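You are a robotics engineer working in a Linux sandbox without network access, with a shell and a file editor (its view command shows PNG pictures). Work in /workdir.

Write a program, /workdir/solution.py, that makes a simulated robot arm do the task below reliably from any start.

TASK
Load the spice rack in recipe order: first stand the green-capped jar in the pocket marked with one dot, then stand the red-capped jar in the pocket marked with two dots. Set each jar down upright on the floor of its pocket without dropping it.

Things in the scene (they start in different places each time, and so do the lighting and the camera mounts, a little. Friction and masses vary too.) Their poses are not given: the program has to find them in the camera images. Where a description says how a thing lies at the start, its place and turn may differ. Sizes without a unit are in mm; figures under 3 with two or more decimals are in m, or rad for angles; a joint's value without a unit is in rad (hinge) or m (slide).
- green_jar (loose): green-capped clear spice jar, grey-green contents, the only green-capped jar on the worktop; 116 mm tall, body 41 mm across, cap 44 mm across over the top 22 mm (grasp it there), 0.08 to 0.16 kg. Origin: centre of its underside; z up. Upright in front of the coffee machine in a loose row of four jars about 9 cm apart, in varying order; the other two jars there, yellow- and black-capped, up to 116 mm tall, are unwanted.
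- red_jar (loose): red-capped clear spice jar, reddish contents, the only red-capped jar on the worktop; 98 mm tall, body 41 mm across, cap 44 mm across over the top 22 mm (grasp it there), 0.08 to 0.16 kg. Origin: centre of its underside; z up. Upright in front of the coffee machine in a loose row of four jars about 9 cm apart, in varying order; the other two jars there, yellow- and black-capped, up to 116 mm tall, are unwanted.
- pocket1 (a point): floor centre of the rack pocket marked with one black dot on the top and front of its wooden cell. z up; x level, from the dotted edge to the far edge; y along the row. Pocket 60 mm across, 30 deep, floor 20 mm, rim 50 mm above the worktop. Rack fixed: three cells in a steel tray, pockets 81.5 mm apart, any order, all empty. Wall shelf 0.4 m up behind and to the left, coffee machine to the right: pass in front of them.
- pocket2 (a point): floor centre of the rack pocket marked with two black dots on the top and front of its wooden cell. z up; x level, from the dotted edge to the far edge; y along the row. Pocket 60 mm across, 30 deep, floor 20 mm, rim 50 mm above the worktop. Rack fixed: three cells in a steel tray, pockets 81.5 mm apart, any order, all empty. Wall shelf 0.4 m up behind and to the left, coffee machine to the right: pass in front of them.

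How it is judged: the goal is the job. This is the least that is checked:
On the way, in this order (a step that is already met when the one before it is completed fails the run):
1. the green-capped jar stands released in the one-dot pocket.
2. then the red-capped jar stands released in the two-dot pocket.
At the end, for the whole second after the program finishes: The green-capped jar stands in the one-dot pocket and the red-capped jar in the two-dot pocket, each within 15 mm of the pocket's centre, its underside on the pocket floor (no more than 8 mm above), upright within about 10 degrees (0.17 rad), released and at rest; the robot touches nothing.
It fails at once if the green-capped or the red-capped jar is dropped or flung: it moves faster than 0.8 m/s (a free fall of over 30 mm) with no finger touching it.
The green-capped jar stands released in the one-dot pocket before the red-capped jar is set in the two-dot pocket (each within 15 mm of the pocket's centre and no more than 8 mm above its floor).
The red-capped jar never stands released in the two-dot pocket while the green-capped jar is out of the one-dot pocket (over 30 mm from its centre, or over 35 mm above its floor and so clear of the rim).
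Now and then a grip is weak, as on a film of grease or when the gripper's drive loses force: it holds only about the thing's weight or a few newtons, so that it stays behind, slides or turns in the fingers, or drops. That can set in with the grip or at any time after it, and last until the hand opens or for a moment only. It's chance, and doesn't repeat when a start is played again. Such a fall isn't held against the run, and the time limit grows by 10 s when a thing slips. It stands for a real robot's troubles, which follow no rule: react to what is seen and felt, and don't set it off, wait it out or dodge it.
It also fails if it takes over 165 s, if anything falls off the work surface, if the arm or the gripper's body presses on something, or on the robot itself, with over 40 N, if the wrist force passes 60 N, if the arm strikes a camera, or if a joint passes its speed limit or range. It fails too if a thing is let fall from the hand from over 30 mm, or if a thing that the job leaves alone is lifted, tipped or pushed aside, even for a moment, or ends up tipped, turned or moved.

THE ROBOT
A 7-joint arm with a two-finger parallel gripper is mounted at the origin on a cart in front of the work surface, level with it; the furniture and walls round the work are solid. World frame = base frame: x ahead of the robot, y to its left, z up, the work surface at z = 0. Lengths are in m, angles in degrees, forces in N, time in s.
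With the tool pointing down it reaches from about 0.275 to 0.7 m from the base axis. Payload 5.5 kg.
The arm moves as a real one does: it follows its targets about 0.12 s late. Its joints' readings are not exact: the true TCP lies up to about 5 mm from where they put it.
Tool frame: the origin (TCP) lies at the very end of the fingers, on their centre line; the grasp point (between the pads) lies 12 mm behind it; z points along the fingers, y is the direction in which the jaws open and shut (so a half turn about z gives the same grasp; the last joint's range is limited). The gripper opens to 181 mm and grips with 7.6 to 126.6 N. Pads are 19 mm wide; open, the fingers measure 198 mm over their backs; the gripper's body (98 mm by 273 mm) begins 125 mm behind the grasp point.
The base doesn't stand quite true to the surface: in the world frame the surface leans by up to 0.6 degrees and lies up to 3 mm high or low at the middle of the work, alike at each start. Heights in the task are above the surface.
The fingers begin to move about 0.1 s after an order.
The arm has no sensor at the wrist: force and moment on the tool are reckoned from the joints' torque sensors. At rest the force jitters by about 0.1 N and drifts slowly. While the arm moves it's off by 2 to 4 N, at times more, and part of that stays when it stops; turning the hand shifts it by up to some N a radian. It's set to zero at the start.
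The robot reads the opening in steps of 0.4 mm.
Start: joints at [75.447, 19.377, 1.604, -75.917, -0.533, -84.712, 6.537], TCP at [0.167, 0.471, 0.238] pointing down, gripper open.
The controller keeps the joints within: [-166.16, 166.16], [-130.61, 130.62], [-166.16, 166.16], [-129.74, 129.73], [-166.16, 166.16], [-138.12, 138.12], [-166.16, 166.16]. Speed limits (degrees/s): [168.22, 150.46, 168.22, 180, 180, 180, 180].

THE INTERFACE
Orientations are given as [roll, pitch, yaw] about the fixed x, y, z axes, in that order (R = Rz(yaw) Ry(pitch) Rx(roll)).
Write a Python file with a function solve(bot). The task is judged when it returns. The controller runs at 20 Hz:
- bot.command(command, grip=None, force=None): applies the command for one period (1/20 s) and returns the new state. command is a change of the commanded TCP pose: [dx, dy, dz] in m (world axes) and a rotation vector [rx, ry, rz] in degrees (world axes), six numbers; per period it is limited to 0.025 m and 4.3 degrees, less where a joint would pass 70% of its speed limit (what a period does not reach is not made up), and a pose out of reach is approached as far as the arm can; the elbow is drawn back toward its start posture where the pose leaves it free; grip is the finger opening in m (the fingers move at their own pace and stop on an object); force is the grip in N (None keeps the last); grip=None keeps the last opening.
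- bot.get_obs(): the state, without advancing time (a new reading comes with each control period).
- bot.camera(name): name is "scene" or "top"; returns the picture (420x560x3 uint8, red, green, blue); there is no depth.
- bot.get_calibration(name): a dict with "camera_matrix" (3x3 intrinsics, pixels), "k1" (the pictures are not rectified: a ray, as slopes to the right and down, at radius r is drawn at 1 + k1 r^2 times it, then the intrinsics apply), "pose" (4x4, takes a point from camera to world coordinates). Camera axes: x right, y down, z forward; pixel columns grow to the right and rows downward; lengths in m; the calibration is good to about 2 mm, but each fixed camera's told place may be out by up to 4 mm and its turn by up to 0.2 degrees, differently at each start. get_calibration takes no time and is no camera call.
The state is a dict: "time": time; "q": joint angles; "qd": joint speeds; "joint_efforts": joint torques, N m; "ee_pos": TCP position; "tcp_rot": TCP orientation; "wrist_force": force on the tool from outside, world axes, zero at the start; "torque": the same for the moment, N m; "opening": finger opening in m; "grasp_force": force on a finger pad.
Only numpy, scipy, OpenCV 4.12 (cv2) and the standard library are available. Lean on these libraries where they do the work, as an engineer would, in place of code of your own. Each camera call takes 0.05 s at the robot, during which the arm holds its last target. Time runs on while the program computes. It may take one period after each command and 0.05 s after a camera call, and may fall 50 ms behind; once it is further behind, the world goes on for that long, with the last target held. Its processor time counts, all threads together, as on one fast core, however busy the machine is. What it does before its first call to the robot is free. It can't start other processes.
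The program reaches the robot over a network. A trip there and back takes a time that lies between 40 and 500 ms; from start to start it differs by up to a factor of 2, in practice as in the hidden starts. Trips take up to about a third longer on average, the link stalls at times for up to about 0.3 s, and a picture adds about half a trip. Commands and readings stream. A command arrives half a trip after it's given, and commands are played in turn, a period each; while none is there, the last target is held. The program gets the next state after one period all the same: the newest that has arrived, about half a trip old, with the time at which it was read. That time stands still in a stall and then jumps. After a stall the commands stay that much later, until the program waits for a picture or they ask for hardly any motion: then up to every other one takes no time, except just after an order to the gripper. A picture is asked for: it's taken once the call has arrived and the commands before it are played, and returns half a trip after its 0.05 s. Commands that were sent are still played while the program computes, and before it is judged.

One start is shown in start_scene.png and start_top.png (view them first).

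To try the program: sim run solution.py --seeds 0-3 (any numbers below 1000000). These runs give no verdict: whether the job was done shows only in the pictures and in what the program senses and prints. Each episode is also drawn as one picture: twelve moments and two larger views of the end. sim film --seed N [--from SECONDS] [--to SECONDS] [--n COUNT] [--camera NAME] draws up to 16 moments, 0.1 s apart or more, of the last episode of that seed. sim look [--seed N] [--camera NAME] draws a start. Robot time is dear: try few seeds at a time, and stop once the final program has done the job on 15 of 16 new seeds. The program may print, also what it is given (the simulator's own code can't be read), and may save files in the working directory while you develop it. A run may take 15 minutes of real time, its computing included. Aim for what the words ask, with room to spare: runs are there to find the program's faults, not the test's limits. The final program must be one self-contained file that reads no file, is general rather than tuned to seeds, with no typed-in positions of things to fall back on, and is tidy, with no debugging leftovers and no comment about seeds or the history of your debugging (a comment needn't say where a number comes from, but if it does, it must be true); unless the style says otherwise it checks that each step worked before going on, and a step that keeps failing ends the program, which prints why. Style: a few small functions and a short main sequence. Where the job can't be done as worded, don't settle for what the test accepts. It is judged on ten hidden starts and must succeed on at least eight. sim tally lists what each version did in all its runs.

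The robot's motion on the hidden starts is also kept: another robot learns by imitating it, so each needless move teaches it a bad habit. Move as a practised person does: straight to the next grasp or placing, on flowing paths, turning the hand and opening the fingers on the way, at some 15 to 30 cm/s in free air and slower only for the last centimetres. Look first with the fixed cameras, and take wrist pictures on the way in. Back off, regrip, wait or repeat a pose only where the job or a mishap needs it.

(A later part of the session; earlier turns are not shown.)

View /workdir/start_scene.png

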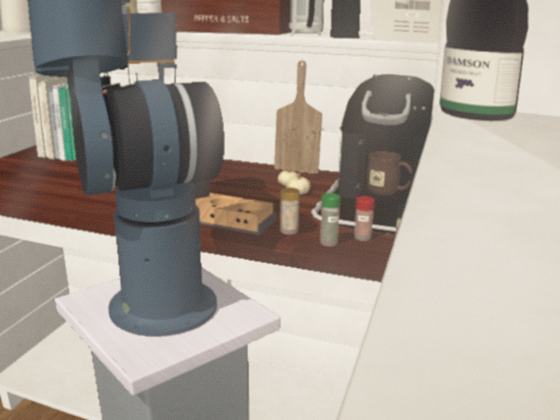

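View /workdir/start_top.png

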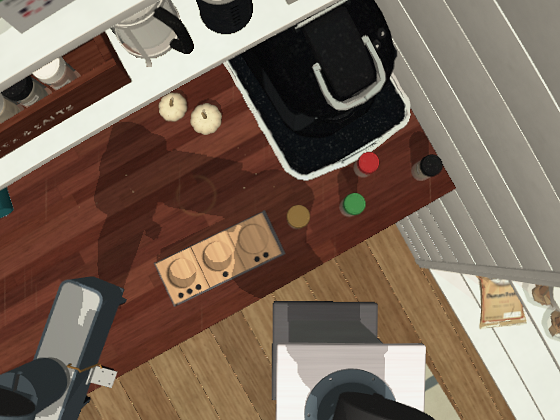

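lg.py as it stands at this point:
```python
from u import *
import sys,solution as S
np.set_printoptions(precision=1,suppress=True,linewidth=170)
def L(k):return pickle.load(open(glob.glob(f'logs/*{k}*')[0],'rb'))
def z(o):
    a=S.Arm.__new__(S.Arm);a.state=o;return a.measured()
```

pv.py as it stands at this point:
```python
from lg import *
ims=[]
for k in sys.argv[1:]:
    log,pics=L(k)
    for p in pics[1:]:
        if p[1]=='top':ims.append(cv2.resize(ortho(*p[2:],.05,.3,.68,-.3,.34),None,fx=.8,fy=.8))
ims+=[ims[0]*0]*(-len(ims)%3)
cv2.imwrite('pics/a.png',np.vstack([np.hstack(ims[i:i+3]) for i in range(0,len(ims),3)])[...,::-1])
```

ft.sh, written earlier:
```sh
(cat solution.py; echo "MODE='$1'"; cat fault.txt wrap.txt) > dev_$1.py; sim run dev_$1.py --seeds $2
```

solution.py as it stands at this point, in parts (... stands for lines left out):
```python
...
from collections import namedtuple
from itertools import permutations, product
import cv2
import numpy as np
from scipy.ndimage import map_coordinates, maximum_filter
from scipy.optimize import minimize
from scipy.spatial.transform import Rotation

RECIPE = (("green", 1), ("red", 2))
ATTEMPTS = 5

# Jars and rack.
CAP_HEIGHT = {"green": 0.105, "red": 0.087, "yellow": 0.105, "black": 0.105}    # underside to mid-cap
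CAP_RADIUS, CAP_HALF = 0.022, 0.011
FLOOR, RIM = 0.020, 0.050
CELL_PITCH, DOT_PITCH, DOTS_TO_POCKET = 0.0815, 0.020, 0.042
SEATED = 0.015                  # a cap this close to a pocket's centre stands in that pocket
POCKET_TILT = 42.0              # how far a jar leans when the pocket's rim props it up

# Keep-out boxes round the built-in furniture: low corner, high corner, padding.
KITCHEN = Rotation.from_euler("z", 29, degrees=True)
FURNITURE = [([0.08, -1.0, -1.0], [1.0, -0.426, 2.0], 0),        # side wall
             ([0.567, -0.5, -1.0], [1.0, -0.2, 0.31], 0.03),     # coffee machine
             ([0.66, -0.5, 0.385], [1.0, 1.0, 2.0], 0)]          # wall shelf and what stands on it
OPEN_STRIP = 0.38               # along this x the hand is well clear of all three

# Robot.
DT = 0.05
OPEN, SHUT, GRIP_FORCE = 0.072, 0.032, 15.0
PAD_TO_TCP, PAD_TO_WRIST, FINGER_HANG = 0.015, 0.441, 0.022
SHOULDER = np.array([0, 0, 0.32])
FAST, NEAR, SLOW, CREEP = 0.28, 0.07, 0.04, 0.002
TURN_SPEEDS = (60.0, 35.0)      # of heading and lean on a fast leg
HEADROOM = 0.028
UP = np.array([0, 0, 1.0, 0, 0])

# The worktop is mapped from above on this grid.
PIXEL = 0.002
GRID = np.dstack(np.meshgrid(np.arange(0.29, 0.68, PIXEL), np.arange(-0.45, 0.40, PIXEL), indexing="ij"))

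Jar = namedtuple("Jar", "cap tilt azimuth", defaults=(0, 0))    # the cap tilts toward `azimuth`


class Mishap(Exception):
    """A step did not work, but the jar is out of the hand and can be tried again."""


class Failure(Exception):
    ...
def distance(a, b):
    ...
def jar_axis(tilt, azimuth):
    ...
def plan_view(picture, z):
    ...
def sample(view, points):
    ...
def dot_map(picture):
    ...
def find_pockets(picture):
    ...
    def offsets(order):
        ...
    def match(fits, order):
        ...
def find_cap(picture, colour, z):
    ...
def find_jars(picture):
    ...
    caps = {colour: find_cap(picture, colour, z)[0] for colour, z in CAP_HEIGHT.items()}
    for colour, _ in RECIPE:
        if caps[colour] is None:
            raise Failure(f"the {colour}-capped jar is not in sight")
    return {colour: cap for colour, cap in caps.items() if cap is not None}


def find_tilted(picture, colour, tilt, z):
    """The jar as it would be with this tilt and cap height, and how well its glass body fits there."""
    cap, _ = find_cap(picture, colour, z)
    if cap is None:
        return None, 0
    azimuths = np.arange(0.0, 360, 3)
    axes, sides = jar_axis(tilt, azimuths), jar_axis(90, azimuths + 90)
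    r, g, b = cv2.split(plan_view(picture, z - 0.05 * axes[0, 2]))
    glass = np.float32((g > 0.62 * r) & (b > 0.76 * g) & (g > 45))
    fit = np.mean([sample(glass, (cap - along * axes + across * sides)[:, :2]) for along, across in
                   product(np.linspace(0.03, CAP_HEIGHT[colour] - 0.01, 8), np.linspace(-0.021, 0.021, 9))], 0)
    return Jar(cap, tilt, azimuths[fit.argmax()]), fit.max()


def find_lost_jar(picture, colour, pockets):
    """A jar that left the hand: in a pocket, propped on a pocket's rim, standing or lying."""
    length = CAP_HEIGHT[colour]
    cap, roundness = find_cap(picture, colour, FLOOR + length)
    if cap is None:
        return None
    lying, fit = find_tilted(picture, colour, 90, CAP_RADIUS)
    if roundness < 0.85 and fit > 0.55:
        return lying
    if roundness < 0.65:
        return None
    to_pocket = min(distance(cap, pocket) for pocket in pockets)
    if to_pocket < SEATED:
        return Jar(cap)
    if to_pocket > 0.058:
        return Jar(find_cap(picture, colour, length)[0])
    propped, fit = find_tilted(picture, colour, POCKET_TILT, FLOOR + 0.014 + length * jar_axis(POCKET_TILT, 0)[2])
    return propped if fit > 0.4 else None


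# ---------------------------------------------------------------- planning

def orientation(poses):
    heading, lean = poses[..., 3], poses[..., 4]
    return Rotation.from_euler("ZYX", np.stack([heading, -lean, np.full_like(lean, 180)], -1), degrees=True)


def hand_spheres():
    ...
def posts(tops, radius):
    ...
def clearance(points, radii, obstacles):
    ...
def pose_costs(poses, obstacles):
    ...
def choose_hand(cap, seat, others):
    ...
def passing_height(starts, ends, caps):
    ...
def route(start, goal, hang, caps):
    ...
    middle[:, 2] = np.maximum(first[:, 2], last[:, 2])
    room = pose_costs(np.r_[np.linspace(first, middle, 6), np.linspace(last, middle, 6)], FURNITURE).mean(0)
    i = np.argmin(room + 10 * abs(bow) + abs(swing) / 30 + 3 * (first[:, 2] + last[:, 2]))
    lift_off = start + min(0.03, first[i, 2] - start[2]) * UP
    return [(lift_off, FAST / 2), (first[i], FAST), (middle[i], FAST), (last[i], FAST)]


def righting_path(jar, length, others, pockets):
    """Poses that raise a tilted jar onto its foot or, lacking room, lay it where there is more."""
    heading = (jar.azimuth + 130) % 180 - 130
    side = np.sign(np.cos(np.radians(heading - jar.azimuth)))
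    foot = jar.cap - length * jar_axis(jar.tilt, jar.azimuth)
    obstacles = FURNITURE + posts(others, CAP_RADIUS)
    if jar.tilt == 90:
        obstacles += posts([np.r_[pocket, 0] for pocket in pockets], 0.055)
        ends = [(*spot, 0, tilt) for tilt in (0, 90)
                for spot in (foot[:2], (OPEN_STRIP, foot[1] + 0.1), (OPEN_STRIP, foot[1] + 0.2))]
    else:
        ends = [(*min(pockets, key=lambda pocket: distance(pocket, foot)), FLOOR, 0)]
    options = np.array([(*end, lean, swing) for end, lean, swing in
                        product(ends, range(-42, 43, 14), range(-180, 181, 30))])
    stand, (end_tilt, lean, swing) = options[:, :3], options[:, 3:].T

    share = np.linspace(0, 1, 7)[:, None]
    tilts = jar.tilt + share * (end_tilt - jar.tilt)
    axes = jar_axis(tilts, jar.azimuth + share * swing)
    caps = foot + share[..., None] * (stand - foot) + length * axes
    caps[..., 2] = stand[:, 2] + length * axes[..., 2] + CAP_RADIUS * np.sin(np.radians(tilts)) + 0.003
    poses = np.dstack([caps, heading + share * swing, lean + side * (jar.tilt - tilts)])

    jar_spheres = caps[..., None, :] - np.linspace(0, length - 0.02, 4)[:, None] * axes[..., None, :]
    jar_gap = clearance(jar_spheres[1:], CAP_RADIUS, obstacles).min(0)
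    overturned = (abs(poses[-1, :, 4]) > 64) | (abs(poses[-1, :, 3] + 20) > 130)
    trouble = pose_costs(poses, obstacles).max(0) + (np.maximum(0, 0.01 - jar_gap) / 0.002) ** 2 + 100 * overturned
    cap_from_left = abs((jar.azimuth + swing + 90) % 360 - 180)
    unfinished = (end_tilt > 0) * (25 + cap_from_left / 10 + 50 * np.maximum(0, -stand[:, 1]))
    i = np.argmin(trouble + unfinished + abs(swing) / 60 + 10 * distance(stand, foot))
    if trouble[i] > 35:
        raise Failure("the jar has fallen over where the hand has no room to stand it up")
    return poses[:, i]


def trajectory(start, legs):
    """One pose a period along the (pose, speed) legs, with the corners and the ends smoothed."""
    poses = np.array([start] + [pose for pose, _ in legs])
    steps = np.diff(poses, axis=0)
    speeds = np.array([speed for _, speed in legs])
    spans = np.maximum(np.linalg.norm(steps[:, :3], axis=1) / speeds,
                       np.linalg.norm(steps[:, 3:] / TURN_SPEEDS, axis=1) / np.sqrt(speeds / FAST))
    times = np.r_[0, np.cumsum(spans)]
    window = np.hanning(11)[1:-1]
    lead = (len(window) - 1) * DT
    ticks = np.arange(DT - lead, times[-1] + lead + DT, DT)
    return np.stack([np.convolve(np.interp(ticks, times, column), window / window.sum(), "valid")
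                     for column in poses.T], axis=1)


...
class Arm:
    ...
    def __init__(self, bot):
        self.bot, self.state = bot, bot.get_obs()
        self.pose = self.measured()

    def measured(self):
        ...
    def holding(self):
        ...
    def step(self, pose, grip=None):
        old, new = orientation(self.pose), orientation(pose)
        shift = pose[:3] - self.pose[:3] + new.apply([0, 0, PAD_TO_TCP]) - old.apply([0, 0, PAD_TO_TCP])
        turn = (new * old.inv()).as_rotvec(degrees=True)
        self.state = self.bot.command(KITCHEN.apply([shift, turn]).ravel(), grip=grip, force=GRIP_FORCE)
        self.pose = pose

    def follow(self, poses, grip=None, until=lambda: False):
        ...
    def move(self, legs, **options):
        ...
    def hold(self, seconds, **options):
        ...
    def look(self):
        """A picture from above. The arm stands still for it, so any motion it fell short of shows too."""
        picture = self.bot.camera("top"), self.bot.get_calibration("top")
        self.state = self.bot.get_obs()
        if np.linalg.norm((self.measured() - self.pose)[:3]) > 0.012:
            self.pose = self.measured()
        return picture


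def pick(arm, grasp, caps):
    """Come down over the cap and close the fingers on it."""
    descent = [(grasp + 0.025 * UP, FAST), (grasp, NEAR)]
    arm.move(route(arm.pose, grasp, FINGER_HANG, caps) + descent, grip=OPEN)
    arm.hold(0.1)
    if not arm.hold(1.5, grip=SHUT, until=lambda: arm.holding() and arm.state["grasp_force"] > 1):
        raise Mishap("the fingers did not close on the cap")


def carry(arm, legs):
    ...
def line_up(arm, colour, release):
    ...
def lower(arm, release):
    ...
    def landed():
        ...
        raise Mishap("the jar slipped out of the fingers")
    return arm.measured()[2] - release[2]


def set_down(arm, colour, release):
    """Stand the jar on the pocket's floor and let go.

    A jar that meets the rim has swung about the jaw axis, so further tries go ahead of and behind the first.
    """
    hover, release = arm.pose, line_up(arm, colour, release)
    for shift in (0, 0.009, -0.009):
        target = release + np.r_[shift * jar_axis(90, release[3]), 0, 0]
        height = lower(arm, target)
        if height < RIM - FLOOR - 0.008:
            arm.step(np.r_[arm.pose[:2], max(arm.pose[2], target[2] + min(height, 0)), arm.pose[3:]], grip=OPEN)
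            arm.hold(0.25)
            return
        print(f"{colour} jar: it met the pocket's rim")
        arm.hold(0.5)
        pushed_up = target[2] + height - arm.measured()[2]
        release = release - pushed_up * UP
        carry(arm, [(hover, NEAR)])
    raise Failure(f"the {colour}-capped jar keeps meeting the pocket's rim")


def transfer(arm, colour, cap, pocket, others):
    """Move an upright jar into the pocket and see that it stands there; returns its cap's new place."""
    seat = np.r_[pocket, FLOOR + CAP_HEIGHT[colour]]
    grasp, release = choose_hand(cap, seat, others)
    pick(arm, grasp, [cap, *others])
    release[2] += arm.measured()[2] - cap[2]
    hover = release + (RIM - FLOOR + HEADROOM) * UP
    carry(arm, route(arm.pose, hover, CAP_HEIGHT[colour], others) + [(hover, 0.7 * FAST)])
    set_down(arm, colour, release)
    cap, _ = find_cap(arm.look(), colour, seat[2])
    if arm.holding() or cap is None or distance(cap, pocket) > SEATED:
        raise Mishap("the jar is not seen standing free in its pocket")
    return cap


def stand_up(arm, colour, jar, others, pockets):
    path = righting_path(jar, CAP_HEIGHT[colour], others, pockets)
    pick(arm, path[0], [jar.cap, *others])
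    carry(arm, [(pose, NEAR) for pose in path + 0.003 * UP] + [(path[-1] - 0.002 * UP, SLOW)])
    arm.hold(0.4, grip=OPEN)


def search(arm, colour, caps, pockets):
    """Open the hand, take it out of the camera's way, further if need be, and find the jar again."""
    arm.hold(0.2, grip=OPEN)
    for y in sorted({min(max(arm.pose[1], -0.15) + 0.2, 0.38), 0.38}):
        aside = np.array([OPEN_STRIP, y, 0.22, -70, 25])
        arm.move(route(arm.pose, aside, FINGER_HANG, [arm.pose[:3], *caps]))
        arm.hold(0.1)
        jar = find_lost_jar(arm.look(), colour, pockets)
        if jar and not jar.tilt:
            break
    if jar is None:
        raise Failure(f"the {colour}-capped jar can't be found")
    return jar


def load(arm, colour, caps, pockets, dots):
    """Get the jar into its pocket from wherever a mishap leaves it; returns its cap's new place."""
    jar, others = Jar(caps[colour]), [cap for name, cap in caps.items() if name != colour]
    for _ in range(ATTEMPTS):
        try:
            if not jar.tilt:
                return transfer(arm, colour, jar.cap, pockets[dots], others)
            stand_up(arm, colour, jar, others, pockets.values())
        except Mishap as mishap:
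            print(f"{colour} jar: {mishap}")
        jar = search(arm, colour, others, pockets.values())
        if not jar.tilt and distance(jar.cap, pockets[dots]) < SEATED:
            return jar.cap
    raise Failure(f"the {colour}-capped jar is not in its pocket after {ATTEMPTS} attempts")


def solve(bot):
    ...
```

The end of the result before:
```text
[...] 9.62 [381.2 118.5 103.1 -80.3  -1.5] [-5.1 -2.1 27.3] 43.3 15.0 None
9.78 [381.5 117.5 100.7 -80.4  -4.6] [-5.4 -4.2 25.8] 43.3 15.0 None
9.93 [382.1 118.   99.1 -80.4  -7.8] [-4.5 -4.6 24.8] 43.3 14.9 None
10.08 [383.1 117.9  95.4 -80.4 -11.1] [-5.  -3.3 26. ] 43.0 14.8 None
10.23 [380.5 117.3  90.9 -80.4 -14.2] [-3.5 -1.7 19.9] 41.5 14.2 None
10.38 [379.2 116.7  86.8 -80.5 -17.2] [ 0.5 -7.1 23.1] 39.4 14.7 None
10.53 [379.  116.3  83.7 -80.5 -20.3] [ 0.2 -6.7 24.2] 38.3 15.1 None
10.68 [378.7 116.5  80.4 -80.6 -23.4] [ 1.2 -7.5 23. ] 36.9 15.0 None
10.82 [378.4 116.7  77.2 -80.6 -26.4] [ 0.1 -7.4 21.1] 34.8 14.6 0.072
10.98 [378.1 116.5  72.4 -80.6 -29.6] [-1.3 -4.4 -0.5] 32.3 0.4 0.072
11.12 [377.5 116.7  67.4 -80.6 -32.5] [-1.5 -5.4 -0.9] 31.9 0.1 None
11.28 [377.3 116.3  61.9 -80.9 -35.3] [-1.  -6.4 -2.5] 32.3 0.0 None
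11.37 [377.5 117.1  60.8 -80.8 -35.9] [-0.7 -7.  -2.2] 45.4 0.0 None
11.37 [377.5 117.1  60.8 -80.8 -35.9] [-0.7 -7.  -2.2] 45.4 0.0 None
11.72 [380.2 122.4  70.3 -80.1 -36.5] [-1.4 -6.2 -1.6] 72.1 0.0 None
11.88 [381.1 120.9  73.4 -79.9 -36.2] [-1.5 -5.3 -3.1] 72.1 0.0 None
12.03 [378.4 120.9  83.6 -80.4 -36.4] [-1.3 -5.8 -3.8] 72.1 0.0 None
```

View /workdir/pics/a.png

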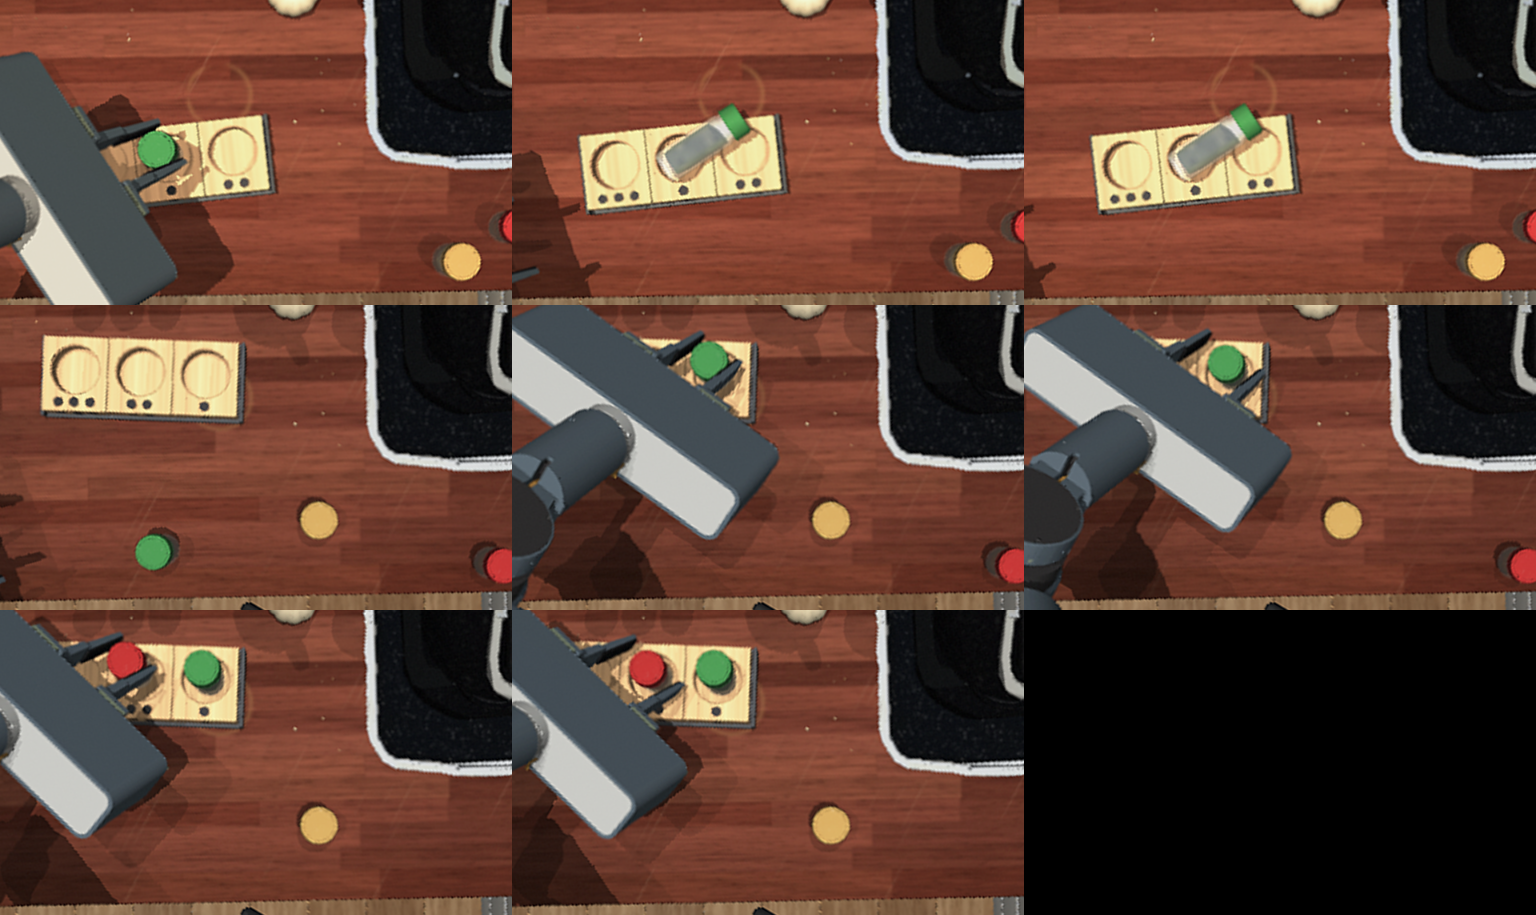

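```bash
cd /workdir; python3 - <<'E'
s=open('solution.py').read()
a=s.index("def find_tilted");b=s.index("# ---------------------------------------------------------------- planning")
s=s[:a]+'''def find_tilted(picture, colour, tilt, z):
    """The jar with this tilt and cap height, or None if no glass body is seen to fit that."""
    cap, _ = find_cap(picture, colour, z)
    if cap is None:
        return None
    azimuths = np.arange(0.0, 360, 3)
    axes, sides = jar_axis(tilt, azimuths), jar_axis(90, azimuths + 90)
    r, g, b = cv2.split(plan_view(picture, z - 0.05 * axes[0, 2]))
    glass = np.float32((g > 0.62 * r) & (b > 0.76 * g) & (g > 45))
    fit = np.mean([sample(glass, (cap - along * axes + across * sides)[:, :2]) for along, across in
                   product(np.linspace(0.03, CAP_HEIGHT[colour] - 0.01, 8), np.linspace(-0.021, 0.021, 9))], 0)
    return Jar(cap, tilt, azimuths[fit.argmax()]) if fit.max() > 0.5 else None


def find_lost_jar(picture, colour, pockets):
    """A jar that left the hand: in a pocket, propped on a pocket's rim, or lying or standing on the worktop."""
    length = CAP_HEIGHT[colour]
    cap, roundness = find_cap(picture, colour, FLOOR + length)
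    if cap is None:
        return None
    to_pocket = distance(cap, pockets).min()
    if to_pocket < SEATED and roundness > 0.7:
        return Jar(cap)
    tilt = 44 if roundness > 0.85 else 68
    sin, _, cos = jar_axis(tilt, 0)
    propped = find_tilted(picture, colour, tilt, RIM + (CAP_RADIUS * (1 + cos ** 2) - POCKET_WIDTH * cos) / sin + length * cos)
    if propped and distance(propped.cap - length * jar_axis(tilt, propped.azimuth), pockets).min() < POCKET_WIDTH / 2:
        return propped
    if to_pocket < 0.055:
        return None
    lying = find_tilted(picture, colour, 90, CAP_RADIUS) if roundness < 0.85 else None
    return lying or (Jar(find_cap(picture, colour, length)[0]) if roundness > 0.7 else None)


'''+s[b:]
s=s.replace('''    propped = find_tilted(picture, colour, tilt, RIM + (CAP_RADIUS * (1 + cos ** 2) - POCKET_WIDTH * cos) / sin + length * cos)
''','''    foot_z = RIM + (CAP_RADIUS * (1 + cos ** 2) - POCKET_WIDTH * cos) / sin     # wedged between wall and rim
    propped = find_tilted(picture, colour, tilt, foot_z + length * cos)
''')
s=s.replace("POCKET_TILT = 42.0              # how far a jar leans when the pocket's rim props it up\n","").replace("FLOOR, RIM = 0.020, 0.050","FLOOR, RIM, POCKET_WIDTH = 0.020, 0.050, 0.060")
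s=s.replace("np.sin(np.radians(tilts)) + 0.003\n","np.sin(np.radians(tilts)) + 0.003\n    caps[..., 2] += (1 - share) * np.maximum(0, jar.cap[2] - caps[0, :, 2])\n")
s=s.replace("ends = [(*min(pockets, key=lambda pocket: distance(pocket, foot)), FLOOR, 0)]","ends = [(*pockets[distance(foot, pockets).argmin()], FLOOR, 0)]")
s=s.replace("OPEN, SHUT, GRIP_FORCE = 0.072, 0.032, 15.0","OPEN, SHUT = 0.072, 0.032\nLIGHT, FIRM = 15.0, 30.0        # the light grip lets a jar slide rather than be forced")
s=s.replace("        self.pose = self.measured()\n\n    def measured","        self.pose, self.force = self.measured(), LIGHT\n\n    def measured").replace("force=GRIP_FORCE","force=self.force")
s=s.replace('''def pick(arm, grasp, caps):
    """Come down over the cap and close the fingers on it."""
''','''def pick(arm, grasp, caps, force):
    """Come down over the cap and close the fingers on it."""
    arm.force = force
''').replace("[cap, *others])","[cap, *others], LIGHT)").replace("[jar.cap, *others])","[jar.cap, *others], FIRM)")
s=s.replace("pockets.values())","centres)").replace("    for _ in range(ATTEMPTS):","    centres = np.array(list(pockets.values()))\n    for _ in range(ATTEMPTS):")
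open('solution.py','w').write(s)
s=open('fault.txt').read()
s=s.replace("_done.append(1);L=.105;p=","_done.append(1);arm.force=40;L=.105;p=").replace("for t in(0,30,60,90)]","for t in(0,15,30,45,60,75,90)]").replace("[0,0,.003+.022*np","[0,0,.003+.008*(t<90)+.022*np")
s=s.replace("        _carry(arm,[(ps[0]+.1*UP","        ps+=[ps[-1]+[0,0,.004,0,0],ps[-1]+[0,0,.004,h+80,0],ps[-1]+[0,0,-.002,h+80,0]]\n        _carry(arm,[(ps[0]+.1*UP")
s=s.replace("-80,p[4]-t]","-80,(p[4]+t)]").replace("[0,.14,0,0,0]","[0,.10,0,0,0]").replace("(p[4]+t)]","(p[4]-t)]")
open('fault.txt','w').write(s)
E
python3 - <<'E'
from lg import *
log,pics=L('5257752');pk=np.array(list(S.find_pockets(pics[0][2:]).values()));print(S.find_lost_jar(pics[2][2:],'green',pk),S.find_cap(pics[2][2:],'green',.1))
log,pics=L('9195690');pk=np.array(list(S.find_pockets(pics[0][2:]).values()));print(S.find_lost_jar(pics[6][2:],'red',pk))
E
sh ft.sh lean 8; sh ft.sh lie-80 7
```

```text
Jar(cap=array([0.5, 0.1, 0.1]), tilt=68, azimuth=np.float64(300.0)) (array([0.5, 0.1, 0.1]), np.float32(0.51458883))
None
seed 8: ran (18.01 s, 0.22 s of it while the program computed)
  peaks (forces smoothed over 0.04 s; joint_speed as a share of its limit): {'wrist_N': 19.09, 'joint_speed': 0.42}
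  printed:
    /workdir/logs/1799222788311372679.pkl
    green jar: TEST lean
      found Jar(cap=array([0.523    , 0.061    , 0.0921496]), tilt=68, azimuth=np.float64(300.0))
      found Jar(cap=array([0.523    , 0.061    , 0.0921496]), tilt=68, azimuth=np.float64(300.0))
    Stopped: the jar has fallen over where the hand has no room to stand it up.
seed 8 drawn, picture: /workdir/pics/film_35_8.png
1 run
seed 7: stopped at 12.12 s: the arm or the gripper's body pressed on something with over 40 N (gripper body/arm wrist3 on yellow_jar_c1) (12.12 s, 0.1 s of it while the program computed)
  peaks (forces smoothed over 0.04 s; joint_speed as a share of its limit): {'wrist_N': 45.91, 'joint_speed': 0.32}
  printed:
    /workdir/logs/1799222802337054571.pkl
seed 7 drawn, picture: /workdir/pics/film_36_7.png
1 run
```

```bash
cd /workdir; sed -i 's/tilt = 44 if roundness > 0.85 else 68/tilt = 42 if roundness > 0.85 else 85/; s/pockets).min() < POCKET_WIDTH \/ 2:/pockets).min() < CELL_PITCH \/ 2:/' solution.py
python3 - <<'E'
s=open('fault.txt').read()
a=s.index("        _done.append(1);arm.force=40");b=s.index("    _carry(arm,legs)")
s=s[:a]+'''        _done.append(1);arm.force=40;L=.105;p=arm.pose.copy();h,u,v=eval(MODE[3:].replace('_',','))
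        ps=[np.r_[u,v,L*np.cos(np.radians(t))+.008+.022*np.sin(np.radians(t)),h,p[4]-t] for t in(0,15,30,45,60,68)]
        _carry(arm,[(np.r_[p[:2],.26,p[3:]],FAST),(np.r_[u,v,.26,h,p[4]],FAST),(ps[0]+.03*UP,FAST)]+[(q,.2) for q in ps]+[(ps[-1]-.006*UP,.05)]);arm.hold(.3);arm.hold(.8,grip=OPEN);raise Mishap('TEST lie')
'''+s[b:]
s=s.replace("MODE=='lean' and not _done","MODE=='lean' and colour=='red' and not _done").replace("r=_line_up(arm,colour,release);L=.105","r=_line_up(arm,colour,release);L=.087")
open('fault.txt','w').write(s)
E
sh ft.sh lean 8; sh ft.sh lie-70_.42_.1 7
```

```text
seed 8: ran (27.6 s, 0.11 s of it while the program computed)
  peaks (forces smoothed over 0.04 s; joint_speed as a share of its limit): {'wrist_N': 19.35, 'joint_speed': 0.46}
  printed:
    /workdir/logs/1799222851318615986.pkl
    red jar: TEST lean
      found Jar(cap=array([0.49072342, 0.0493617 , 0.107     ]), tilt=0, azimuth=0)
    Both jars stand in their pockets.
seed 8 drawn, picture: /workdir/pics/film_37_8.png
1 run
seed 7: ran (50.5 s, 0.57 s of it while the program computed)
  peaks (forces smoothed over 0.04 s; joint_speed as a share of its limit): {'wrist_N': 19.63, 'joint_speed': 0.45}
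  printed:
    /workdir/logs/1799222872998217082.pkl
    green jar: TEST lie
      found Jar(cap=array([0.421, 0.099, 0.022]), tilt=90, azimuth=np.float64(291.0))
      found Jar(cap=array([0.421, 0.099, 0.022]), tilt=90, azimuth=np.float64(291.0))
      path [ 4.21e-01  9.90e-02  2.50e-02 -6.90e+01 -2.80e+01] [  0.383   0.197   0.108 -69.     62.   ]
      found Jar(cap=array([0.39 , 0.187, 0.105]), tilt=0, azimuth=0)
    Both jars stand in their pockets.
seed 7 drawn, picture: /workdir/pics/film_38_7.png
1 run
```

View /workdir/pics/film_38_7.png

```bash
cd /workdir; sed -i 's/for t in(0,10,20,30)\]/for t in(0,10,20,30,40)]/' fault.txt; sh ft.sh lean 8;  sh ft.sh lie-20_.42_.05 10
```

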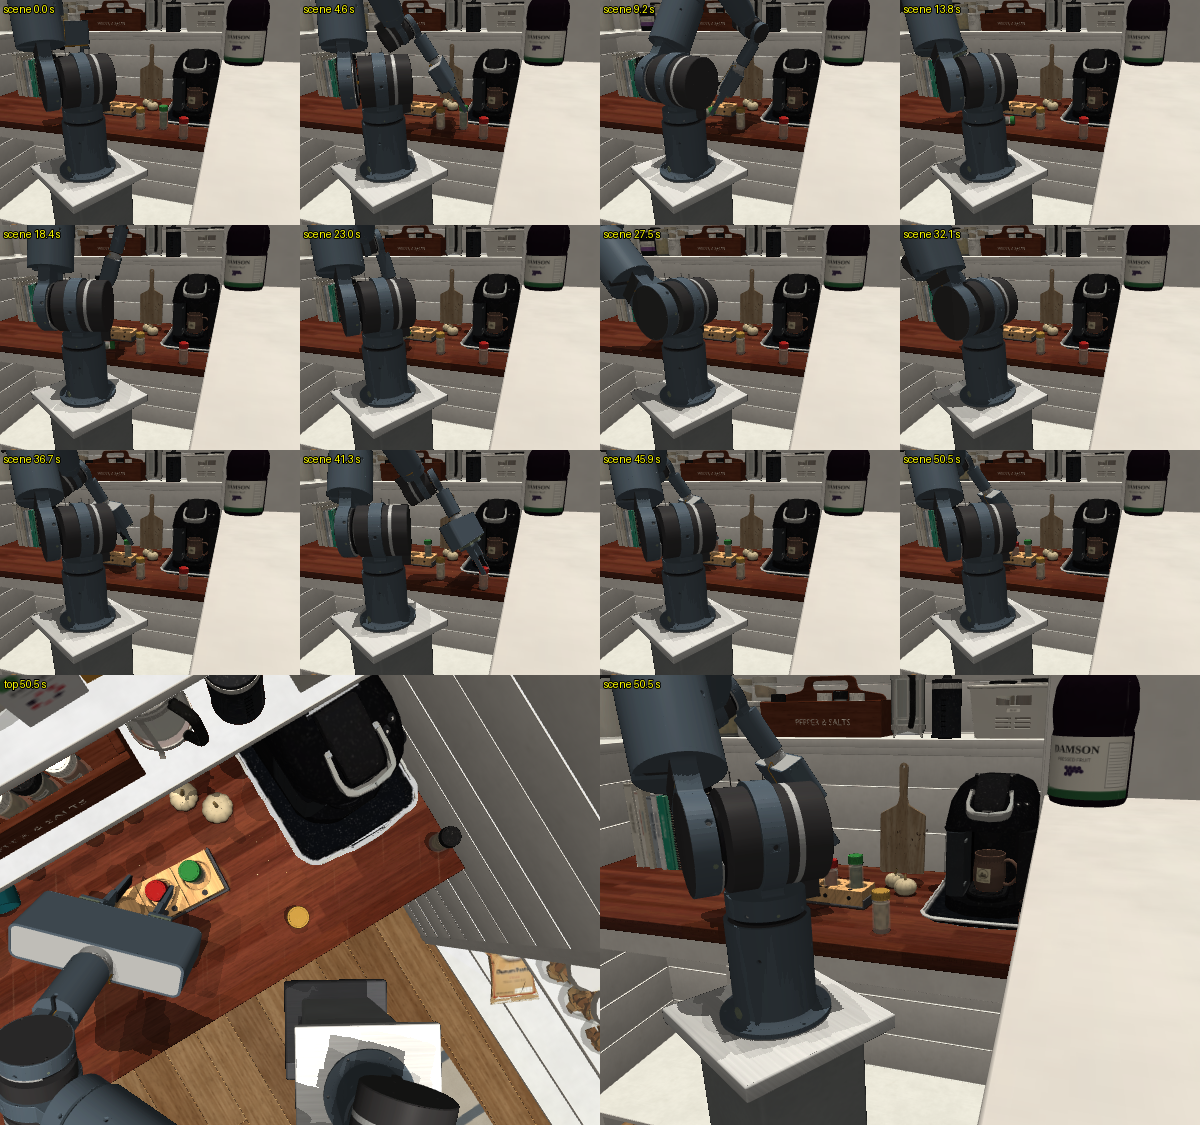

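```text
seed 8: ran (42.52 s, 0.42 s of it while the program computed)
  peaks (forces smoothed over 0.04 s; joint_speed as a share of its limit): {'wrist_N': 52.53, 'joint_speed': 0.49}
  printed:
    /workdir/logs/1799222916575296051.pkl
    red jar: TEST lean
      found Jar(cap=array([0.51749054, 0.00267925, 0.09905294]), tilt=42, azimuth=np.float64(300.0))
      found Jar(cap=array([0.51749054, 0.00267925, 0.09905294]), tilt=42, azimuth=np.float64(300.0))
      path [ 5.17e-01  3.00e-03  1.02e-01 -6.00e+01  0.00e+00] [ 4.93e-01  5.00e-02  1.10e-01 -9.00e+01  4.20e+01]
      found Jar(cap=array([ 0.482     , -0.006     ,  0.07458502]), tilt=85, azimuth=np.float64(264.0))
      found Jar(cap=array([ 0.482     , -0.006     ,  0.07458502]), tilt=85, azimuth=np.float64(258.0))
    Stopped: the jar has fallen over where the hand has no room to stand it up.
seed 8 drawn, picture: /workdir/pics/film_39_8.png
1 run
seed 10: stopped at 9.20 s: the arm or the gripper's body pressed on something with over 40 N (arm wrist2 on shelf_3_c1) (9.2 s, 0.09 s of it while the program computed)
  peaks (forces smoothed over 0.04 s; joint_speed as a share of its limit): {'wrist_N': 9.68, 'joint_speed': 0.7}
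  printed:
    /workdir/logs/1799222947739706961.pkl
seed 10 drawn, picture: /workdir/pics/film_40_10.png
1 run
```

```bash
cd /workdir; python3 pv.py 5296051; python3 - <<'E'
from lg import *
log,pics=L('5296051')
for o,c,g in log[pics[5][0]+45:pics[6][0]-25:3]:print('%.2f'%o['time'],(z(o)*[1e3,1e3,1e3,1,1]),o['wrist_force'],'%.1f %.1f'%(o['opening']*1e3,o['grasp_force']),g)
E
```

View /workdir/pics/a.png

```text
31.36 [521.    4.9 165.8 -60.5   0.8] [ 2.2 10.4  1.6] 72.1 0.0 0.072
31.51 [522.1   3.2 136.9 -60.1   0.4] [ 0.6 11.8 -1.4] 72.1 0.0 0.072
31.66 [521.1   3.6 119.2 -59.9   0.2] [-0.1 12.1 -0. ] 72.1 0.0 0.032
31.81 [519.6   3.5 109.1 -59.9   0.2] [ 0.5 10.2 -1. ] 72.1 0.0 0.032
31.95 [518.5   3.4 104.5 -59.9   0.1] [ 0.2  9.9 -1.7] 72.1 0.0 0.032
32.10 [518.2   2.9 103.6 -60.    0.1] [ 0.1 10.7 -1.2] 72.1 0.0 0.032
32.26 [517.9   2.  103.3 -60.1   0.1] [ 0.1 10.9 -1.1] 61.8 0.0 0.032
32.41 [517.7   1.8 103.1 -60.1   0.1] [ 0.5  9.9 -0.1] 42.6 29.8 None
32.55 [517.8   2.6 103.  -60.    0. ] [1.  7.6 1.4] 42.6 29.8 None
32.70 [517.7   2.8 102.8 -60.    0. ] [2.1 6.4 2.3] 42.6 29.9 None
32.86 [517.7   2.9 102.7 -60.   -0. ] [2.9 5.5 3. ] 42.6 29.9 None
33.01 [517.6   2.9 102.7 -60.   -0. ] [3.7 5.8 3.6] 42.6 29.9 None
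33.15 [517.3   2.7 101.8 -60.5   0.3] [ 7.8  2.6 11.5] 42.6 30.2 None
33.30 [515.8   3.5 102.6 -61.6   1.8] [9.4 1.9 6.6] 42.6 30.0 None
33.46 [512.8   5.6 104.9 -63.3   4.2] [8.3 3.6 5.1] 42.6 30.0 None
33.60 [510.4   7.2 106.6 -64.9   6.6] [9.9 2.1 6.1] 42.6 30.0 None
33.76 [507.8   9.3 107.9 -66.7   9.1] [10.7  1.5  8.2] 42.6 30.1 None
33.91 [505.3  11.8 110.3 -68.4  11.5] [6.6 3.1 4.5] 42.6 29.9 None
34.05 [503.5  14.8 112.8 -70.   13.8] [4.  2.5 3.8] 42.6 29.8 None
34.20 [502.7  17.  113.5 -71.7  16.2] [ 3.3 -3.8  9. ] 42.6 29.7 None
34.36 [500.3  18.6 114.  -73.6  18.9] [ 8.1 -1.7 16.8] 42.6 30.2 None
34.51 [496.9  19.2 113.6 -75.3  21.4] [17.8  2.  25.5] 42.6 31.2 None
34.66 [494.9  21.1 114.1 -77.   23.9] [17.  -1.3 25.5] 42.6 31.0 None
34.81 [493.2  23.3 114.7 -78.7  26.4] [16.3 -2.4 30.6] 42.6 31.1 None
34.96 [491.6  25.6 115.  -80.4  28.9] [15.1 -4.9 35.1] 42.6 31.0 None
35.11 [490.4  28.  115.4 -82.2  31.4] [12.2 -3.3 38.6] 42.6 31.1 None
35.26 [489.4  30.1 115.6 -84.   33.9] [ 7.  -1.5 31.8] 42.6 30.7 None
35.40 [489.   32.1 115.8 -85.8  36.3] [ 4.4 -0.5 29.7] 42.6 30.5 None
35.55 [489.2  35.3 115.9 -87.5  38.8] [ 5.9 -0.5 34.5] 42.6 30.8 None
35.70 [489.8  38.3 115.3 -89.1  41.1] [ 6.8 -0.  40.6] 42.6 31.1 0.072
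35.85 [490.6  40.2 112.5 -89.9  42.4] [12.2  4.3 41.9] 42.2 30.7 0.072
36.01 [490.6  41.  111.2 -90.1  42.8] [13.1  3.8 44.9] 42.2 30.9 0.072
36.16 [490.3  43.4 109.6 -89.9  42.7] [-0.7 11.8 -8. ] 44.7 0.0 0.072
36.31 [490.   48.1 106.5 -89.5  42.3] [ 2.  13.1 -5.8] 68.5 0.0 None
36.45 [489.8  48.8 105.8 -89.6  42.2] [ 2.5 12.3 -5.5] 71.7 0.0 None
36.60 [491.   50.1 105.3 -89.8  42.1] [ 2.2 12.3 -5.9] 72.1 0.0 None
```

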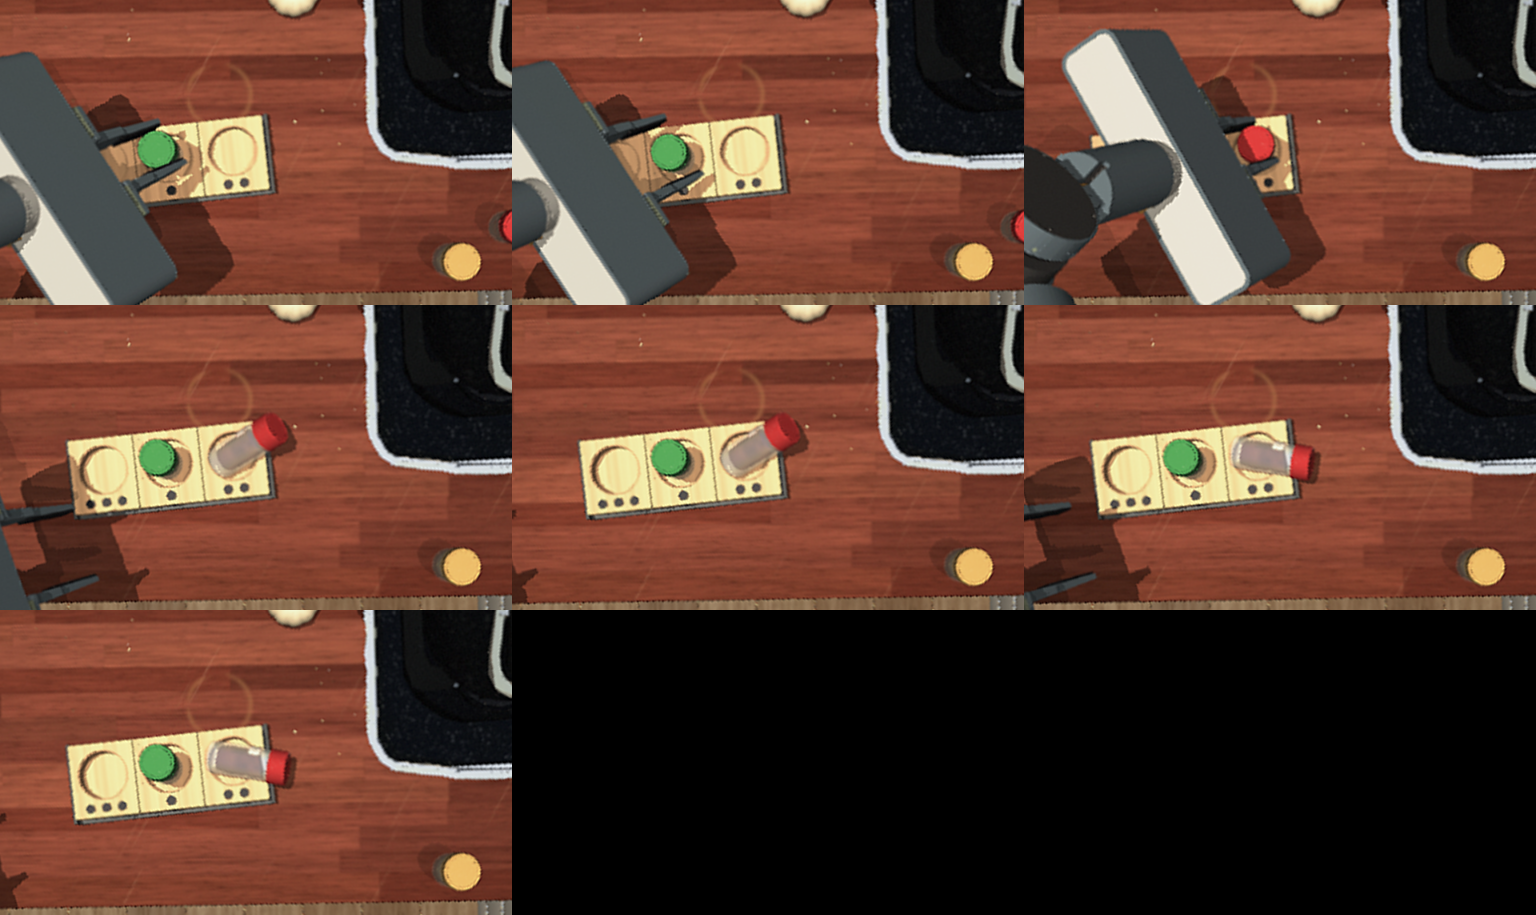

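```bash
cd /workdir; python3 - <<'E'
s=open('solution.py').read()
a=s.index("def find_tilted");b=s.index("# ---------------------------------------------------------------- planning")
s=s[:a]+'''def find_lying(picture, colour):
    """The jar on its side on the worktop, or None if no glass body is seen to reach out from the cap."""
    cap, _ = find_cap(picture, colour, CAP_RADIUS)
    if cap is None:
        return None
    azimuths = np.arange(0.0, 360, 3)
    axes, sides = jar_axis(90, azimuths), jar_axis(90, azimuths + 90)
    r, g, b = cv2.split(plan_view(picture, CAP_RADIUS))
    glass = np.float32((g > 0.62 * r) & (b > 0.76 * g) & (g > 45))
    fit = np.mean([sample(glass, (cap - along * axes + across * sides)[:, :2]) for along, across in
                   product(np.linspace(0.03, CAP_HEIGHT[colour] - 0.01, 8), np.linspace(-0.021, 0.021, 9))], 0)
    return Jar(cap, True, azimuths[fit.argmax()]) if fit.max() > 0.5 else None


def find_lost_jar(picture, colour, pockets):
    """A jar that left the hand, if it stands in a pocket or is on the worktop clear of the rack."""
    length = CAP_HEIGHT[colour]
    cap, roundness = find_cap(picture, colour, FLOOR + length)
    if cap is None:
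        return None
    if distance(cap, pockets).min() < SEATED and roundness > 0.7:
        return Jar(cap)
    jar = find_lying(picture, colour) if roundness < 0.85 else None
    if jar is None and roundness > 0.7:
        jar = Jar(find_cap(picture, colour, length)[0])
    if jar is None:
        return None
    middle = jar.cap - jar.lying * length / 2 * jar_axis(90, jar.azimuth)
    return jar if distance(middle, pockets).min() > RACK_RADIUS + 0.005 else None


'''+s[b:]
a=s.index("def righting_path");b=s.index("def trajectory")
s=s[:a]+'''def righting_path(jar, length, others, pockets):
    """Poses that raise a lying jar onto its foot or, lacking room, lay it where there is more."""
    heading = (jar.azimuth + 130) % 180 - 130
    side = np.sign(np.cos(np.radians(heading - jar.azimuth)))
    foot = (jar.cap - length * jar_axis(90, jar.azimuth)) * [1, 1, 0]
    spots = (foot, (OPEN_STRIP, foot[1] + 0.1, 0), (OPEN_STRIP, foot[1] + 0.2, 0))
    options = np.array([(*spot, *rest) for spot, *rest in
                        product(spots, (90, 0), range(-42, 43, 14), range(-180, 181, 30))])
    stand, (rise, lean, swing) = options[:, :3], options[:, 3:].T

    share = np.linspace(0, 1, 7)[:, None]
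    axes = jar_axis(90 - share * rise, jar.azimuth + share * swing)
    caps = foot + share[..., None] * (stand - foot) + length * axes
    caps[..., 2] += CAP_RADIUS * np.cos(np.radians(share * rise)) + 0.003
    poses = np.dstack([caps, heading + share * swing, lean + side * share * rise])

    obstacles = FURNITURE + posts(others, CAP_RADIUS) + posts(np.c_[pockets, np.zeros(3)], RACK_RADIUS)
    jar_spheres = caps[..., None, :] - np.linspace(0, length - 0.02, 4)[:, None] * axes[..., None, :]
    jar_gap = clearance(jar_spheres[1:], CAP_RADIUS, obstacles).min(0)
    overturned = (abs(poses[-1, :, 4]) > 64) | (abs(poses[-1, :, 3] + 20) > 130)
    trouble = pose_costs(poses, obstacles).max(0) + (np.maximum(0, 0.01 - jar_gap) / 0.002) ** 2 + 100 * overturned
    cap_from_left = abs((jar.azimuth + swing + 90) % 360 - 180)
    unfinished = (rise == 0) * (25 + cap_from_left / 10 + 50 * np.maximum(0, -stand[:, 1]))
    i = np.argmin(trouble + unfinished + abs(swing) / 60 + 10 * distance(stand, foot))
    if trouble[i] > 35:
        raise Failure("the jar has fallen over where the hand has no room to stand it up")
    return poses[:, i]


'''+s[b:]
s=s.replace('Jar = namedtuple("Jar", "cap tilt azimuth", defaults=(0, 0))    # the cap tilts toward `azimuth`','Jar = namedtuple("Jar", "cap lying azimuth", defaults=(False, 0))    # a lying jar\'s cap points along `azimuth`')
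s=s.replace("jar.tilt","jar.lying").replace("FLOOR, RIM, POCKET_WIDTH = 0.020, 0.050, 0.060","FLOOR, RIM, RACK_RADIUS = 0.020, 0.050, 0.055                   # the radius is that of a post round a cell")
s=s.replace("FLOOR, RIM, RACK_RADIUS = 0.020, 0.050, 0.055                   # the radius is that of a post round a cell","FLOOR, RIM = 0.020, 0.050\nRACK_RADIUS = 0.055             # about how far the rack reaches out from a pocket's centre")
s=s.replace('''raise Failure(f"the {colour}-capped jar can't be found")''','''raise Failure(f"the {colour}-capped jar is out of sight or has fallen over on the rack")''')
s=s.replace("    A jar that meets the rim has swung about the jaw axis, so further tries go ahead of and behind the first.","    A held jar can swing only about the jaw axis, so after meeting the rim it is tried further ahead and behind.")
s=s.replace("def stand_up(arm, colour, jar, others, pockets):\n",'def stand_up(arm, colour, jar, others, pockets):\n    """Take a lying jar by its cap and turn it toward upright."""\n')
open('solution.py','w').write(s)
E
sed -n 1,75p solution.py; sed -n '/^def pick/,$p' solution.py; wc solution.py; sh ft.sh lie-85_.40_.02 10
```

```text
"""Stand the green-capped jar in the one-dot pocket, then the red-capped one in the two-dot pocket.

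Everything is planned in the kitchen frame: the base frame turned square to the worktop (x to the
back wall, y to the left). A hand pose is [x, y, z, heading, lean] of the point between the pads,
in m and degrees. The hand leans back about its jaw axis, which keeps its wide body off the wall
and the coffee machine and lets the top camera see the cap it holds.
"""
from collections import namedtuple
from itertools import permutations, product

import cv2
import numpy as np
from scipy.ndimage import map_coordinates, maximum_filter
from scipy.optimize import minimize
from scipy.spatial.transform import Rotation

RECIPE = (("green", 1), ("red", 2))
ATTEMPTS = 5

# Jars and rack.
CAP_HEIGHT = {"green": 0.105, "red": 0.087, "yellow": 0.105, "black": 0.105}    # underside to mid-cap
CAP_RADIUS, CAP_HALF = 0.022, 0.011
FLOOR, RIM = 0.020, 0.050
RACK_RADIUS = 0.055             # about how far the rack reaches out from a pocket's centre
CELL_PITCH, DOT_PITCH, DOTS_TO_POCKET = 0.0815, 0.020, 0.042
SEATED = 0.015                  # a cap this close to a pocket's centre stands in that pocket

# Keep-out boxes round the built-in furniture: low corner, high corner, padding.
KITCHEN = Rotation.from_euler("z", 29, degrees=True)
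FURNITURE = [([0.08, -1.0, -1.0], [1.0, -0.426, 2.0], 0),        # side wall
             ([0.567, -0.5, -1.0], [1.0, -0.2, 0.31], 0.03),     # coffee machine
             ([0.66, -0.5, 0.385], [1.0, 1.0, 2.0], 0)]          # wall shelf and what stands on it
OPEN_STRIP = 0.38               # along this x the hand is well clear of all three

# Robot.
DT = 0.05
OPEN, SHUT = 0.072, 0.032
LIGHT, FIRM = 15.0, 30.0        # the light grip lets a jar slide rather than be forced
PAD_TO_TCP, PAD_TO_WRIST, FINGER_HANG = 0.015, 0.441, 0.022
SHOULDER = np.array([0, 0, 0.32])
FAST, NEAR, SLOW, CREEP = 0.28, 0.07, 0.04, 0.002
TURN_SPEEDS = (60.0, 35.0)      # of heading and lean on a fast leg
HEADROOM = 0.028
UP = np.array([0, 0, 1.0, 0, 0])

# The worktop is mapped from above on this grid.
PIXEL = 0.002
GRID = np.dstack(np.meshgrid(np.arange(0.29, 0.68, PIXEL), np.arange(-0.45, 0.40, PIXEL), indexing="ij"))

Jar = namedtuple("Jar", "cap lying azimuth", defaults=(False, 0))    # a lying jar's cap points along `azimuth`


class Mishap(Exception):
    """A step did not work, but the jar is out of the hand and can be tried again."""


class Failure(Exception):
    """The job can't be carried on."""


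def distance(a, b):
    return np.linalg.norm(a[..., :2] - b[..., :2], axis=-1)


def jar_axis(tilt, azimuth):
    tilt, azimuth = np.broadcast_arrays(np.radians(tilt), np.radians(azimuth))
    return np.stack([np.sin(tilt) * np.cos(azimuth), np.sin(tilt) * np.sin(azimuth), np.cos(tilt)], -1)


# ---------------------------------------------------------------- seeing

def plan_view(picture, z):
    """The picture resampled on GRID, true to scale for things at height z."""
    image, calibration = picture
    pose, k = calibration["pose"], calibration["camera_matrix"]
def pick(arm, grasp, caps, force):
    """Come down over the cap and close the fingers on it."""
    arm.force = force
    descent = [(grasp + 0.025 * UP, FAST), (grasp, NEAR)]
    arm.move(route(arm.pose, grasp, FINGER_HANG, caps) + descent, grip=OPEN)
    arm.hold(0.1)
    if not arm.hold(1.5, grip=SHUT, until=lambda: arm.holding() and arm.state["grasp_force"] > 1):
        raise Mishap("the fingers did not close on the cap")


def carry(arm, legs):
    if arm.move(legs, until=lambda: not arm.holding()):
        raise Mishap("the jar slipped out of the fingers")


def line_up(arm, colour, release):
    """The release pose, shifted so that the cap as the camera sees it in the hand ends up there."""
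    arm.hold(0.1)
    cap, roundness = find_cap(arm.look(), colour, arm.pose[2])
    if not arm.holding():
        raise Mishap("the jar slipped out of the fingers")
    if roundness < 0.55 or distance(cap, arm.pose) > 0.02:
        return release
    return release - np.r_[cap[:2] - arm.measured()[:2], 0, 0, 0]


def lower(arm, release):
    """Go down until the jar is felt to stand on something; returns how far above `release` that was."""
    forces = []

    def landed():
        forces.append(arm.state["wrist_force"][2])
        threshold = 2.5 if arm.measured()[2] < release[2] + 0.002 else 6.0
        return forces[-1] > np.median(forces) + threshold or not arm.holding()

    centred = np.r_[release[:2], arm.pose[2] - 0.004, release[3:]]
    arm.move([(centred, NEAR), (release + (RIM - FLOOR) * UP, NEAR), (release + 0.001 * UP, SLOW),
              (release - 0.005 * UP, CREEP)], until=landed)
    if not arm.holding():
        raise Mishap("the jar slipped out of the fingers")
    return arm.measured()[2] - release[2]


def set_down(arm, colour, release):
    """Stand the jar on the pocket's floor and let go.

    A held jar can swing only about the jaw axis, so after meeting the rim it is tried further ahead and behind.
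    """
    hover, release = arm.pose, line_up(arm, colour, release)
    for shift in (0, 0.009, -0.009):
        target = release + np.r_[shift * jar_axis(90, release[3]), 0, 0]
        height = lower(arm, target)
        if height < RIM - FLOOR - 0.008:
            arm.step(np.r_[arm.pose[:2], max(arm.pose[2], target[2] + min(height, 0)), arm.pose[3:]], grip=OPEN)
            arm.hold(0.25)
            return
        print(f"{colour} jar: it met the pocket's rim")
        arm.hold(0.5)
        pushed_up = target[2] + height - arm.measured()[2]
        release = release - pushed_up * UP
        carry(arm, [(hover, NEAR)])
    raise Failure(f"the {colour}-capped jar keeps meeting the pocket's rim")


def transfer(arm, colour, cap, pocket, others):
    """Move an upright jar into the pocket and see that it stands there; returns its cap's new place."""
    seat = np.r_[pocket, FLOOR + CAP_HEIGHT[colour]]
    grasp, release = choose_hand(cap, seat, others)
    pick(arm, grasp, [cap, *others], LIGHT)
    release[2] += arm.measured()[2] - cap[2]
    hover = release + (RIM - FLOOR + HEADROOM) * UP
    carry(arm, route(arm.pose, hover, CAP_HEIGHT[colour], others) + [(hover, 0.7 * FAST)])
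    set_down(arm, colour, release)
    cap, _ = find_cap(arm.look(), colour, seat[2])
    if arm.holding() or cap is None or distance(cap, pocket) > SEATED:
        raise Mishap("the jar is not seen standing free in its pocket")
    return cap


def stand_up(arm, colour, jar, others, pockets):
    """Take a lying jar by its cap and turn it toward upright."""
    path = righting_path(jar, CAP_HEIGHT[colour], others, pockets)
    pick(arm, path[0], [jar.cap, *others], FIRM)
    carry(arm, [(pose, NEAR) for pose in path + 0.003 * UP] + [(path[-1] - 0.002 * UP, SLOW)])
    arm.hold(0.4, grip=OPEN)


def search(arm, colour, caps, pockets):
    """Open the hand, take it out of the camera's way, further if need be, and find the jar again."""
    arm.hold(0.2, grip=OPEN)
    for y in sorted({min(max(arm.pose[1], -0.15) + 0.2, 0.38), 0.38}):
        aside = np.array([OPEN_STRIP, y, 0.22, -70, 25])
        arm.move(route(arm.pose, aside, FINGER_HANG, [arm.pose[:3], *caps]))
        arm.hold(0.1)
        jar = find_lost_jar(arm.look(), colour, pockets)
        if jar and not jar.lying:
            break
    if jar is None:
        raise Failure(f"the {colour}-capped jar is out of sight or has fallen over on the rack")
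    return jar


def load(arm, colour, caps, pockets, dots):
    """Get the jar into its pocket from wherever a mishap leaves it; returns its cap's new place."""
    jar, others = Jar(caps[colour]), [cap for name, cap in caps.items() if name != colour]
    centres = np.array(list(pockets.values()))
    for _ in range(ATTEMPTS):
        try:
            if not jar.lying:
                return transfer(arm, colour, jar.cap, pockets[dots], others)
            stand_up(arm, colour, jar, others, centres)
        except Mishap as mishap:
            print(f"{colour} jar: {mishap}")
        jar = search(arm, colour, others, centres)
        if not jar.lying and distance(jar.cap, pockets[dots]) < SEATED:
            return jar.cap
    raise Failure(f"the {colour}-capped jar is not in its pocket after {ATTEMPTS} attempts")


def solve(bot):
    arm = Arm(bot)
    try:
        picture = arm.look()
        pockets, caps = find_pockets(picture), find_jars(picture)
        for colour, dots in RECIPE:
            caps[colour] = load(arm, colour, caps, pockets, dots)
        arm.move([(np.r_[arm.pose[:2], max(arm.pose[2], 0.18), arm.pose[3:]], FAST / 2)])
        print("Both jars stand in their pockets.")
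    except Failure as failure:
        print(f"Stopped: {failure}.")
  487  3029 22886 solution.py
seed 10: ran (49.88 s, 0.57 s of it while the program computed)
  peaks (forces smoothed over 0.04 s; joint_speed as a share of its limit): {'wrist_N': 30.68, 'joint_speed': 0.46}
  printed:
    /workdir/logs/1799223021945548537.pkl
    green jar: TEST lie
      found Jar(cap=array([0.402, 0.02 , 0.022]), lying=True, azimuth=np.float64(273.0))
      found Jar(cap=array([0.402, 0.02 , 0.022]), lying=True, azimuth=np.float64(273.0))
      path [ 4.02e-01  2.00e-02  2.50e-02 -8.70e+01 -2.80e+01] [  0.397   0.125   0.108 -87.     62.   ]
      found Jar(cap=array([0.39439999, 0.116     , 0.105     ]), lying=False, azimuth=0)
    Both jars stand in their pockets.
seed 10 drawn, picture: /workdir/pics/film_41_10.png
1 run
```

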